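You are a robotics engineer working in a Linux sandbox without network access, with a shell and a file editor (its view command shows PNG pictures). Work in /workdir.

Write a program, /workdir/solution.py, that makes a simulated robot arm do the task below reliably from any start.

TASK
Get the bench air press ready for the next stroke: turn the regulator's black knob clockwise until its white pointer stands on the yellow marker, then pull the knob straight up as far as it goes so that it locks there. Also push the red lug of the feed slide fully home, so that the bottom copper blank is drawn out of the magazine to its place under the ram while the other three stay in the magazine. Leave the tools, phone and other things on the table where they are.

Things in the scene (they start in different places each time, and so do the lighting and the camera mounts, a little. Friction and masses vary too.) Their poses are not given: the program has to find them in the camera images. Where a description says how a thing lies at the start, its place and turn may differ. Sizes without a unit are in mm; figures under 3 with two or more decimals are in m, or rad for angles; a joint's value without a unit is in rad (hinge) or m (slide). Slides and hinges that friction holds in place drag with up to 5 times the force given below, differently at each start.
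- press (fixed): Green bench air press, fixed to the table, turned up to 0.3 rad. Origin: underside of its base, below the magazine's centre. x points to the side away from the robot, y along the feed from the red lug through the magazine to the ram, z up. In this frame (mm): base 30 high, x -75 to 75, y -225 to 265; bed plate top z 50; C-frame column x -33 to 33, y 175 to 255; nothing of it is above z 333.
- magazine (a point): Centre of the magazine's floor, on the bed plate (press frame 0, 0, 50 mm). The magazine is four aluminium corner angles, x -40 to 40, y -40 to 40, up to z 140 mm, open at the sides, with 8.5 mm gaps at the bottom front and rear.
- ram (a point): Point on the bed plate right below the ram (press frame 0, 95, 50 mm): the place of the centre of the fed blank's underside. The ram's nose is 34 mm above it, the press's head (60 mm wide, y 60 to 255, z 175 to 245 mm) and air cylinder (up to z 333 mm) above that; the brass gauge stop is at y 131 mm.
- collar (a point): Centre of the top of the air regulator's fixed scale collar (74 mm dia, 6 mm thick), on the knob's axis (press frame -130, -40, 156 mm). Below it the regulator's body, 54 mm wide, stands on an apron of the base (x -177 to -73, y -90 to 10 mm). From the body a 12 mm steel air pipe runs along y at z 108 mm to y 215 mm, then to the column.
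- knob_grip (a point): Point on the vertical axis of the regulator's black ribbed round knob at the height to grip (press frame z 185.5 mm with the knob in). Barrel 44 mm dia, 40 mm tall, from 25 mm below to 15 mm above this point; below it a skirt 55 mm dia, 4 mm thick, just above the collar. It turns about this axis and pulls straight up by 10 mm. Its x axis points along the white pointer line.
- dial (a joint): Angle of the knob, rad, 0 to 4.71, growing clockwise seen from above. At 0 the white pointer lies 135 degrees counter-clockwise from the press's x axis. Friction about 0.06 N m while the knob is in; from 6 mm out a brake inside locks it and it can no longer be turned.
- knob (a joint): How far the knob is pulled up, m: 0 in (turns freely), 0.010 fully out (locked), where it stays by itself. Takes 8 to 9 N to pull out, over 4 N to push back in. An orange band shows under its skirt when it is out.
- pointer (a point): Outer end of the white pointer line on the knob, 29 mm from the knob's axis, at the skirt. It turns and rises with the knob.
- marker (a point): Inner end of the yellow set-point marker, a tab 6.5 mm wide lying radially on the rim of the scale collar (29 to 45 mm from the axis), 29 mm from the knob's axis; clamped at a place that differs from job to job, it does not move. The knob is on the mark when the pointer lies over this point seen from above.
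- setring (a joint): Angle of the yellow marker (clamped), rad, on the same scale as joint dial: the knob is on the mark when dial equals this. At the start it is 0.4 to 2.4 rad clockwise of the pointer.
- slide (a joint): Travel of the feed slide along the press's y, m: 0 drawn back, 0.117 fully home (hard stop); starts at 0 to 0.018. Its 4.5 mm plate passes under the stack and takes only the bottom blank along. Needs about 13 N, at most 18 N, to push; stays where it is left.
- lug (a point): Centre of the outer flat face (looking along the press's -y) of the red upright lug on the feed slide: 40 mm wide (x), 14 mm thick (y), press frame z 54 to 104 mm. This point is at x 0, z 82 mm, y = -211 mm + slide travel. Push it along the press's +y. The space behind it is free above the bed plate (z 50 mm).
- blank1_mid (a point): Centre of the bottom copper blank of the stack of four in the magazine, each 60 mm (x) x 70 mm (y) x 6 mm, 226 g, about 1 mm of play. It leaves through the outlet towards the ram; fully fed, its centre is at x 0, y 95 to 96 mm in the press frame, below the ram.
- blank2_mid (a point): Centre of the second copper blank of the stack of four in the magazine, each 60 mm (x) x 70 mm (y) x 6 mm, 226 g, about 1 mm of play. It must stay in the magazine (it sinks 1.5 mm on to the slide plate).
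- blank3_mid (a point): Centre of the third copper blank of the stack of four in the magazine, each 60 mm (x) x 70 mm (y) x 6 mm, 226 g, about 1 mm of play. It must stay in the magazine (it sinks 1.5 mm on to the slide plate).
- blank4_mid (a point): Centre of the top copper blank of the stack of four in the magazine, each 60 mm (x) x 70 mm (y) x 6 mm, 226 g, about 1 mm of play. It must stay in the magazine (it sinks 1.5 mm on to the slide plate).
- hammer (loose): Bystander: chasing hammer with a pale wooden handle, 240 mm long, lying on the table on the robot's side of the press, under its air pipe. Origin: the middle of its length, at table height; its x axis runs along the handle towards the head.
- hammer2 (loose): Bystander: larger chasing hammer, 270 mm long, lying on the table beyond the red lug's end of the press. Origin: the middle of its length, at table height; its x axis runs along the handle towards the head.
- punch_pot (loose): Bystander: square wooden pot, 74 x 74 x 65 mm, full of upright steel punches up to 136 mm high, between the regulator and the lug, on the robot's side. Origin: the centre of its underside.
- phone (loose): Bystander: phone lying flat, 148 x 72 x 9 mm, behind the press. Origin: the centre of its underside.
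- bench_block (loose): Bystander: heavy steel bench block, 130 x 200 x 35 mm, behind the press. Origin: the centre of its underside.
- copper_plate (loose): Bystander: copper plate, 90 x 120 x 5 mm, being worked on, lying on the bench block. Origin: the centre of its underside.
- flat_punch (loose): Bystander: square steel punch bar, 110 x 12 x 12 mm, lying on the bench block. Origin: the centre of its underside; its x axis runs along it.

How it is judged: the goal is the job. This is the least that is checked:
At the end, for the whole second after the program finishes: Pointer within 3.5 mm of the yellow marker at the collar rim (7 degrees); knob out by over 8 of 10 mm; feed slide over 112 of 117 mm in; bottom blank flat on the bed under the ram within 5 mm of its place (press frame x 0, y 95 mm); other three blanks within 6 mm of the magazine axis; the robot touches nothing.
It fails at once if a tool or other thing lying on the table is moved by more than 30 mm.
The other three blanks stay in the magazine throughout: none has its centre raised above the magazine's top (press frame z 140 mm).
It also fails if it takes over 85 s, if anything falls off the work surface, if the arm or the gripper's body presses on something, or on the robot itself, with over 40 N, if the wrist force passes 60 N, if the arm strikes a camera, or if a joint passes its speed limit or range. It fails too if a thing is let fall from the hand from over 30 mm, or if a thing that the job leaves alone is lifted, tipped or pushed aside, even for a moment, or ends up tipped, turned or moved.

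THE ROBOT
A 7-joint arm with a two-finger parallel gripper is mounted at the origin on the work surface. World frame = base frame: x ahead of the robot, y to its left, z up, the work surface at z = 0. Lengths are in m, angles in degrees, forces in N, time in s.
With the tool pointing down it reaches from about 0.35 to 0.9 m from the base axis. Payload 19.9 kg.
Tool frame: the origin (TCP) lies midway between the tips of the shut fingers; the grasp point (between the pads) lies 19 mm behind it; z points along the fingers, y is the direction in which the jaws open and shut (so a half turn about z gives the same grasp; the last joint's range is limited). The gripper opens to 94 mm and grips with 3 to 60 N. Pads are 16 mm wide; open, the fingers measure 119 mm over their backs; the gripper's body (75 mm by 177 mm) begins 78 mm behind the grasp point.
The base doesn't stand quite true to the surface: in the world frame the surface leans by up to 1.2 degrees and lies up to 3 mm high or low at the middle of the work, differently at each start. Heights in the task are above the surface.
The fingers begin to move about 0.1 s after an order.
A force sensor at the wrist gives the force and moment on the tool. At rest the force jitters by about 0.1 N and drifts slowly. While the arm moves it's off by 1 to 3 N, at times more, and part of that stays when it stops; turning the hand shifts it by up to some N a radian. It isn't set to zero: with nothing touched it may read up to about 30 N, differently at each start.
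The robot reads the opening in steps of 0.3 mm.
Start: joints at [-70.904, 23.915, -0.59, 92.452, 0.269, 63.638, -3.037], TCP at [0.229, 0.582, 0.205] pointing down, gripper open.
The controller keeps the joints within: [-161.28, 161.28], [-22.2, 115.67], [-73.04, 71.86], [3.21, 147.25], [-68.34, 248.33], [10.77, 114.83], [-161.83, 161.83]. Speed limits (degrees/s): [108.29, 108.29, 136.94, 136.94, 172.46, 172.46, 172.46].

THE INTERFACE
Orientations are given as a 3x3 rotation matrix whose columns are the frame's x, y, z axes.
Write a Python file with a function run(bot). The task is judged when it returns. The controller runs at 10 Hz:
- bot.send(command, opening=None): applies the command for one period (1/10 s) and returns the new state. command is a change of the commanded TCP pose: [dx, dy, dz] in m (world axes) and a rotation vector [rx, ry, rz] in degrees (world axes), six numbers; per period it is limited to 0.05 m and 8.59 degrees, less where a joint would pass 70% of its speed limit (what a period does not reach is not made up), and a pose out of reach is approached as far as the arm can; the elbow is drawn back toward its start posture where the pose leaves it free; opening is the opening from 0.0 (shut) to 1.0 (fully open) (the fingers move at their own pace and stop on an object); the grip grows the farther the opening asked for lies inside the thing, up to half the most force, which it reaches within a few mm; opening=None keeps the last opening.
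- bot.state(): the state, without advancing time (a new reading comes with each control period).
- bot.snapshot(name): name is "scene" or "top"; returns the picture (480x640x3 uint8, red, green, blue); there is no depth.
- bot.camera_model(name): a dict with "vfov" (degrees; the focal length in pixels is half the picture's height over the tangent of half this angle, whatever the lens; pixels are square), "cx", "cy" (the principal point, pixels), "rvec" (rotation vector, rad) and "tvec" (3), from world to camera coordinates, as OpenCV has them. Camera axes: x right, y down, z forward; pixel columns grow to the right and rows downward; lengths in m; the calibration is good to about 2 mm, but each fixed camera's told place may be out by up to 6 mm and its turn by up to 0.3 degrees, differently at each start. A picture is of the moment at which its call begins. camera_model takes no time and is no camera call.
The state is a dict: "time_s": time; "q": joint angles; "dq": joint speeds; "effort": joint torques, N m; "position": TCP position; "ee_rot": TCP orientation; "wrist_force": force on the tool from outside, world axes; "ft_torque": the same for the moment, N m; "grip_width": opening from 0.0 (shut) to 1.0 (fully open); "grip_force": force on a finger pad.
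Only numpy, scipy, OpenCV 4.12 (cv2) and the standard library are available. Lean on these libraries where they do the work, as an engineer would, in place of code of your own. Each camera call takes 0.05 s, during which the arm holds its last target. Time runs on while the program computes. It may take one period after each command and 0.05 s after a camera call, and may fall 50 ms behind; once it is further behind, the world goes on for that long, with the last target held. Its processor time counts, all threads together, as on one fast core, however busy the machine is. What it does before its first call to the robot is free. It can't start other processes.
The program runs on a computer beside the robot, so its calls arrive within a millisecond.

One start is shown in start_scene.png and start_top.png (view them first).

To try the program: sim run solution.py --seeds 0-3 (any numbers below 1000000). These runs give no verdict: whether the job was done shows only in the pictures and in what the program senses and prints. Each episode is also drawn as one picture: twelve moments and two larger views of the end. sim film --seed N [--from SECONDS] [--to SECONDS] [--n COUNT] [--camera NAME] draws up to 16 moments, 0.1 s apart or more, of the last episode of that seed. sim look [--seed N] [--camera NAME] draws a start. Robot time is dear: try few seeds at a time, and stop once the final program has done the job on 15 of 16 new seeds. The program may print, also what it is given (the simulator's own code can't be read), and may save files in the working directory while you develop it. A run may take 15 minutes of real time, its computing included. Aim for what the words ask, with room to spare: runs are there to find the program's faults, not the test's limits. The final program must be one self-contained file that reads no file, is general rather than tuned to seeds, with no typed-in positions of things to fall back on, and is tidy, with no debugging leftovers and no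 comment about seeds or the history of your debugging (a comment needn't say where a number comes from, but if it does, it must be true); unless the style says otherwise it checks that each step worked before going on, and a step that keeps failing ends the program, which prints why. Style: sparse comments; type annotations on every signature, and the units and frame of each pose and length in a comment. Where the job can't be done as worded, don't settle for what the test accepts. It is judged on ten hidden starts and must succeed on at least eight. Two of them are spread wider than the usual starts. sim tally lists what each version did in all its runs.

View /workdir/start_scene.png

View /workdir/start_top.png

```bash
cd /workdir; ls -la; sim --help; sim run --help; sim look --help; sim film --help; nproc; python3 -c "import cv2,scipy;print(cv2.__version__,scipy.__version__)"
```

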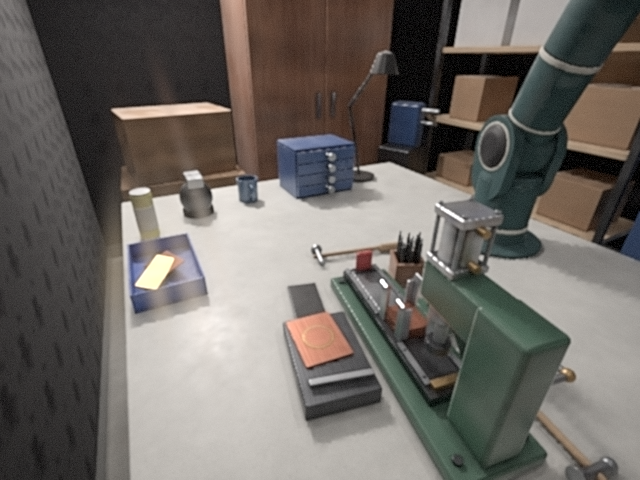

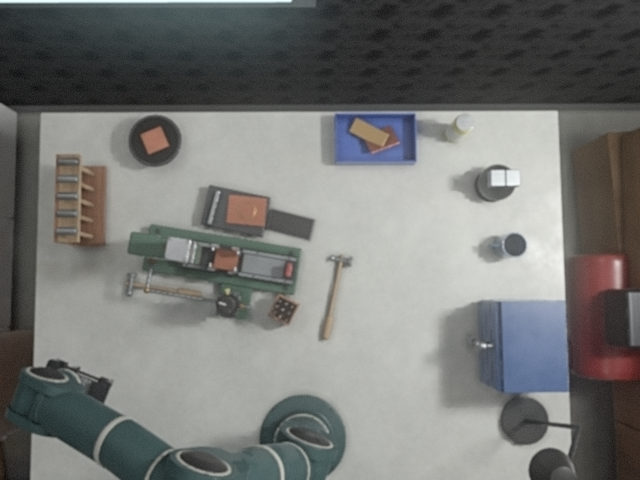

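```text
total 840
drwxr-xr-x  3 agent agent   4096 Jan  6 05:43 .
drwxr-xr-x 23 root  root    4096 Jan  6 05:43 ..
drwxr-xr-x  2 agent agent   4096 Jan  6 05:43 pics
-rw-r--r--  1 agent agent 451872 Jan  1  1970 start_scene.png
-rw-r--r--  1 agent agent 390325 Jan  1  1970 start_top.png
usage: sim [-h] {run,look,film,tally} ...

positional arguments:
  {run,look,film,tally}

options:
  -h, --help            show this help message and exit
usage: sim run [-h] [--seeds SEEDS] [--film] program

positional arguments:
  program

options:
  -h, --help     show this help message and exit
  --seeds SEEDS
  --film
usage: sim look [-h] [--seed SEED] [--camera CAMERA]

options:
  -h, --help       show this help message and exit
  --seed SEED
  --camera CAMERA
usage: sim film [-h] [--seed SEED] [--from START] [--to STOP] [--n N]
                [--camera CAMERA]

options:
  -h, --help       show this help message and exit
  --seed SEED
  --from START
  --to STOP
  --n N
  --camera CAMERA
4
4.12.0 1.16.1
```

```bash
cd /workdir; mkdir -p data; cat > grab.py <<'E'
import numpy as np, pickle, os, time
def run(bot):
    d={n:dict(m=bot.camera_model(n),im=[bot.snapshot(n) for _ in range(8 if n=='top' else 4)]) for n in('top','scene')}
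    d['s']=bot.state()
    k='%.5f'%d['top']['m']['tvec'][0]
    print(k,d['top']['m'],d['scene']['m'],d['s'])
    pickle.dump(d,open('/workdir/data/%s.pkl'%k,'wb'))
E
sim run grab.py --seeds 0-7; ls data pics
```

```text
seed 0: ran (1.9 s)
  peaks (forces smoothed over 0.04 s; joint_speed as a share of its limit): {'wrist_N': 0.03, 'joint_speed': 0.0}
  printed:
    -0.03857 {'vfov': 44.356864386766716, 'cx': 315.23900002140107, 'cy': 241.73134461234503, 'rvec': array([ 2.18121835, -2.15823279,  0.08573062]), 'tvec': array([-0.03857342,  0.61914086,  1.83960699])} {'vfov': 70.12809059685813, 'cx': 319.942736132461, 'cy': 236.09393178085767, 'rvec': array([ 0.64778948,  2.42638431, -1.38672599]), 'tvec': array([ 0.53784716, -0.02570013,  1.1164752 ])} {'time_s': 0.6, 'q': array([-70.90319998,  23.91504699,  -0.5904073 ,  92.45324477,
             0.26918871,  63.63838162,  -3.03706381]), 'dq': array([-0.00209917,  0.01658647, -0.02051684, -0.0610868 , -0.04232186,
           -0.03117962, -0.01097799]), 'effort': array([ 3.66030725e-01, -8.57655348e+01,  8.02944704e-01, -4.22952018e+01,
           -1.12793320e-01,  2.66743545e-02,  1.83476273e-02]), 'position': array([0.22879045, 0.58158837, 0.20542168]), 'ee_rot': array([[-9.30580021e-01,  3.66088548e-01,  1.34528890e-06],
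           [ 3.66088547e-01,  9.30580016e-01, -9.79254866e-05],
           [-3.71012982e-05, -9.06350064e-05, -9.99999995e-01]]), 'wrist_force': array([ 2.73461182,  5.23171009, -9.12975481]), 'ft_torque': array([ 0.26386365, -0.16365855, -0.01883102]), 'grip_force': 0.0, 'grip_width': 0.9999148845621874}
seed 1: ran (1.9 s)
  peaks (forces smoothed over 0.04 s; joint_speed as a share of its limit): {'wrist_N': 0.06, 'joint_speed': 0.0}
  printed:
    -0.04785 {'vfov': 44.356864386766716, 'cx': 315.23900002140107, 'cy': 241.73134461234503, 'rvec': array([ 2.20626925, -2.17301628,  0.10146943]), 'tvec': array([-0.04785052,  0.62249969,  1.82618262])} {'vfov': 70.12809059685813, 'cx': 319.942736132461, 'cy': 236.09393178085767, 'rvec': array([ 0.60677252,  2.45906933, -1.42606671]), 'tvec': array([ 0.57559729, -0.03578376,  1.09786517])} {'time_s': 0.6, 'q': array([-70.90380113,  23.91464335,  -0.5899654 ,  92.45297081,
             0.26903875,  63.63843262,  -3.03687588]), 'dq': array([-0.00404508,  0.01728509, -0.01529531,  0.03626954, -0.02952037,
           -0.06159041, -0.0213894 ]), 'effort': array([ 1.31841059e+00, -8.45760533e+01,  1.37661368e+00, -4.27544056e+01,
           -1.87574425e-02, -2.65589343e-02, -6.76757060e-02]), 'position': array([0.22878892, 0.58159215, 0.20542813]), 'ee_rot': array([[-9.30582048e-01,  3.66083394e-01,  5.62047944e-06],
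           [ 3.66083392e-01,  9.30582045e-01, -8.78610228e-05],
           [-3.73947787e-05, -7.97043264e-05, -9.99999996e-01]]), 'wrist_force': array([ 0.81034958, -5.25594931, -2.32701424]), 'ft_torque': array([-0.0359911 , -0.04295878,  0.04145575]), 'grip_force': 0.0, 'grip_width': 0.9999148845621874}
seed 2: ran (1.9 s)
  peaks (forces smoothed over 0.04 s; joint_speed as a share of its limit): {'wrist_N': 0.03, 'joint_speed': 0.0}
  printed:
    -0.00441 {'vfov': 44.356864386766716, 'cx': 315.23900002140107, 'cy': 241.73134461234503, 'rvec': array([ 2.15844026, -2.1565718 ,  0.06327426]), 'tvec': array([-0.00441451,  0.61218197,  1.81879935])} {'vfov': 70.12809059685813, 'cx': 319.942736132461, 'cy': 236.09393178085767, 'rvec': array([ 0.56980812,  2.44984673, -1.42276955]), 'tvec': array([0.55518039, 0.00249143, 1.09327522])} {'time_s': 0.6, 'q': array([-70.90336844,  23.91461569,  -0.59012418,  92.45320494,
             0.26950747,  63.63807155,  -3.03717283]), 'dq': array([-0.00186945,  0.00504874,  0.00555932,  0.02366103,  0.00722906,
           -0.01266144, -0.00187315]), 'effort': array([ 2.44213372e-01, -8.60117902e+01,  7.08289888e-01, -4.23249517e+01,
            8.58793756e-03,  1.76086534e-01,  2.32574733e-02]), 'position': array([0.22879402, 0.58159016, 0.2054267 ]), 'ee_rot': array([[-9.30579650e-01,  3.66089491e-01,  1.23626662e-05],
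           [ 3.66089488e-01,  9.30579647e-01, -8.72511021e-05],
           [-4.34461571e-05, -7.66682579e-05, -9.99999996e-01]]), 'wrist_force': array([-0.14534065, -2.13470676, -8.10976955]), 'ft_torque': array([-0.08192515,  0.04962654, -0.0265879 ]), 'grip_force': 0.0, 'grip_width': 0.9999148845621874}
seed 3: ran (1.9 s)
  peaks (forces smoothed over 0.04 s; joint_speed as a share of its limit): {'wrist_N': 0.04, 'joint_speed': 0.0}
  printed:
    -0.04884 {'vfov': 44.356864386766716, 'cx': 315.23900002140107, 'cy': 241.73134461234503, 'rvec': array([ 2.19073343, -2.15872204,  0.08322609]), 'tvec': array([-0.04884081,  0.59584883,  1.85225206])} {'vfov': 70.12809059685813, 'cx': 319.942736132461, 'cy': 236.09393178085767, 'rvec': array([ 0.60994075,  2.43704671, -1.47248757]), 'tvec': array([0.57124326, 0.00417957, 1.09418436])} {'time_s': 0.6, 'q': array([-70.90347433,  23.91482468,  -0.58990686,  92.4529155 ,
             0.26929569,  63.63843541,  -3.03694539]), 'dq': array([ 0.0350209 , -0.01365501,  0.01960994, -0.02799289,  0.00747026,
           -0.05238472,  0.00059608]), 'effort': array([-1.42155713e+00, -8.58874139e+01, -1.65777942e-01, -4.23596858e+01,
           -9.60652137e-02,  3.18577734e-02, -7.56332560e-02]), 'position': array([0.22879416, 0.58159044, 0.20542656]), 'ee_rot': array([[-9.30579902e-01,  3.66088851e-01,  9.07947946e-06],
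           [ 3.66088848e-01,  9.30579898e-01, -9.13890313e-05],
           [-4.19056865e-05, -8.17208995e-05, -9.99999996e-01]]), 'wrist_force': array([2.48554378, 0.14284347, 0.09342766]), 'ft_torque': array([-0.00119354, -0.03087397,  0.01322546]), 'grip_force': 0.0, 'grip_width': 0.9999148845621874}
seed 4: ran (1.9 s)
  peaks (forces smoothed over 0.04 s; joint_speed as a share of its limit): {'wrist_N': 0.03, 'joint_speed': 0.0}
  printed:
    -0.02324 {'vfov': 44.356864386766716, 'cx': 315.23900002140107, 'cy': 241.73134461234503, 'rvec': array([ 2.15231586, -2.21178118,  0.08792674]), 'tvec': array([-0.02323841,  0.63687514,  1.85086872])} {'vfov': 70.12809059685813, 'cx': 319.942736132461, 'cy': 236.09393178085767, 'rvec': array([ 0.62712862,  2.34365154, -1.46038257]), 'tvec': array([0.52196702, 0.03461906, 1.14174722])} {'time_s': 0.6, 'q': array([-70.90377034,  23.91473511,  -0.59034278,  92.45305301,
             0.26937796,  63.63824107,  -3.03692791]), 'dq': array([-0.00030821, -0.02911096,  0.00546468, -0.01385424, -0.01310204,
           -0.00710538,  0.02214072]), 'effort': array([ 9.04782965e-01, -8.45320772e+01,  1.05480665e+00, -4.27749890e+01,
            7.14959088e-02,  1.98968224e-02,  1.71301857e-02]), 'position': array([0.22878723, 0.58159303, 0.20542649]), 'ee_rot': array([[-9.30584688e-01,  3.66076684e-01,  8.20707854e-06],
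           [ 3.66076682e-01,  9.30584685e-01, -8.83668570e-05],
           [-3.99864276e-05, -7.92284240e-05, -9.99999996e-01]]), 'wrist_force': array([-6.34303761, -0.61289496, -2.06841462]), 'ft_torque': array([-0.01536211,  0.21982209,  0.02390879]), 'grip_force': 0.0, 'grip_width': 0.9999148845621874}
seed 5: ran (1.9 s)
  peaks (forces smoothed over 0.04 s; joint_speed as a share of its limit): {'wrist_N': 0.03, 'joint_speed': 0.0}
  printed:
    -0.03750 {'vfov': 44.356864386766716, 'cx': 315.23900002140107, 'cy': 241.73134461234503, 'rvec': array([ 2.16381267, -2.18004853,  0.07770875]), 'tvec': array([-0.03749534,  0.61345104,  1.85255513])} {'vfov': 70.12809059685813, 'cx': 319.942736132461, 'cy': 236.09393178085767, 'rvec': array([ 0.60589445,  2.41542644, -1.44625115]), 'tvec': array([0.57363157, 0.01209856, 1.11736295])} {'time_s': 0.6, 'q': array([-70.90361517,  23.91486485,  -0.59046064,  92.45319621,
             0.26930252,  63.63809764,  -3.0365511 ]), 'dq': array([-0.01685516, -0.01389517,  0.00063819, -0.04421212,  0.02160604,
           -0.00459263,  0.02205838]), 'effort': array([ 6.64305897e-01, -8.61271557e+01,  9.93715314e-01, -4.22488434e+01,
            3.55498330e-02,  1.16503519e-01,  4.49092714e-02]), 'position': array([0.22878703, 0.58159229, 0.20542402]), 'ee_rot': array([[-9.30586582e-01,  3.66071868e-01,  5.55527308e-06],
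           [ 3.66071866e-01,  9.30586579e-01, -8.98553861e-05],
           [-3.80631916e-05, -8.15845874e-05, -9.99999996e-01]]), 'wrist_force': array([ 1.279421  , -6.51023611, -1.31501225]), 'ft_torque': array([-0.35898953, -0.05835092, -0.01023162]), 'grip_force': 0.0, 'grip_width': 0.9999148845621874}
seed 6: ran (1.9 s)
  peaks (forces smoothed over 0.04 s; joint_speed as a share of its limit): {'wrist_N': 0.03, 'joint_speed': 0.0}
  printed:
    -0.05544 {'vfov': 44.356864386766716, 'cx': 315.23900002140107, 'cy': 241.73134461234503, 'rvec': array([ 2.19865094, -2.15757657,  0.10342357]), 'tvec': array([-0.05543812,  0.63641928,  1.81969055])} {'vfov': 70.12809059685813, 'cx': 319.942736132461, 'cy': 236.09393178085767, 'rvec': array([ 0.61739521,  2.40990369, -1.40838125]), 'tvec': array([ 0.53513221, -0.0107433 ,  1.14042562])} {'time_s': 0.6, 'q': array([-70.90351595,  23.91463085,  -0.59024164,  92.4531139 ,
             0.26910412,  63.63846016,  -3.03679483]), 'dq': array([ 0.02637118, -0.00478763, -0.00391293,  0.00054409,  0.00629189,
           -0.01764569, -0.02477663]), 'effort': array([ 1.23426362e+00, -8.50253930e+01,  1.39590039e+00, -4.26852874e+01,
           -8.32801850e-02,  4.81191072e-02, -5.17907900e-02]), 'position': array([0.22878892, 0.58159049, 0.20542719]), 'ee_rot': array([[-9.30582547e-01,  3.66082127e-01,  3.86778973e-06],
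           [ 3.66082125e-01,  9.30582543e-01, -9.01622295e-05],
           [-3.66060783e-05, -8.24874684e-05, -9.99999996e-01]]), 'wrist_force': array([-2.80028848,  7.44898409,  0.94494567]), 'ft_torque': array([0.21863959, 0.05019496, 0.26954413]), 'grip_force': 0.0, 'grip_width': 0.9999148845621874}
seed 7: ran (1.9 s)
  peaks (forces smoothed over 0.04 s; joint_speed as a share of its limit): {'wrist_N': 0.03, 'joint_speed': 0.0}
  printed:
    -0.03189 {'vfov': 44.356864386766716, 'cx': 315.23900002140107, 'cy': 241.73134461234503, 'rvec': array([ 2.18189656, -2.12038619,  0.09436766]), 'tvec': array([-0.03189162,  0.62440235,  1.81694461])} {'vfov': 70.12809059685813, 'cx': 319.942736132461, 'cy': 236.09393178085767, 'rvec': array([ 0.63728619,  2.45361587, -1.43464314]), 'tvec': array([ 0.56087706, -0.03325051,  1.07154814])} {'time_s': 0.6, 'q': array([-70.90309559,  23.91545371,  -0.59031544,  92.45280681,
             0.26922284,  63.63826896,  -3.03644063]), 'dq': array([-7.36421773e-03, -2.42663709e-02,  4.17978415e-05, -2.41714120e-02,
            3.00687623e-03, -2.33424896e-02,  1.44372734e-02]), 'effort': array([-1.60020309e-01, -8.64033421e+01,  4.61496822e-01, -4.21294945e+01,
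            4.40413182e-02,  1.07483767e-01, -4.10541621e-02]), 'position': array([0.22879393, 0.58159155, 0.20542047]), 'ee_rot': array([[-9.30582884e-01,  3.66081270e-01,  3.19767870e-06],
           [ 3.66081268e-01,  9.30582880e-01, -9.59030492e-05],
           [-3.80840151e-05, -8.80751258e-05, -9.99999995e-01]]), 'wrist_force': array([ 1.36955936, -5.05782666,  0.48197343]), 'ft_torque': array([-0.10856133, -0.01980406,  0.06792612]), 'grip_force': 0.0, 'grip_width': 0.9999148845621874}
8 run
data:
-0.00441.pkl
-0.02324.pkl
-0.03189.pkl
-0.03750.pkl
-0.03857.pkl
-0.04785.pkl
-0.04884.pkl
-0.05544.pkl

pics:
```

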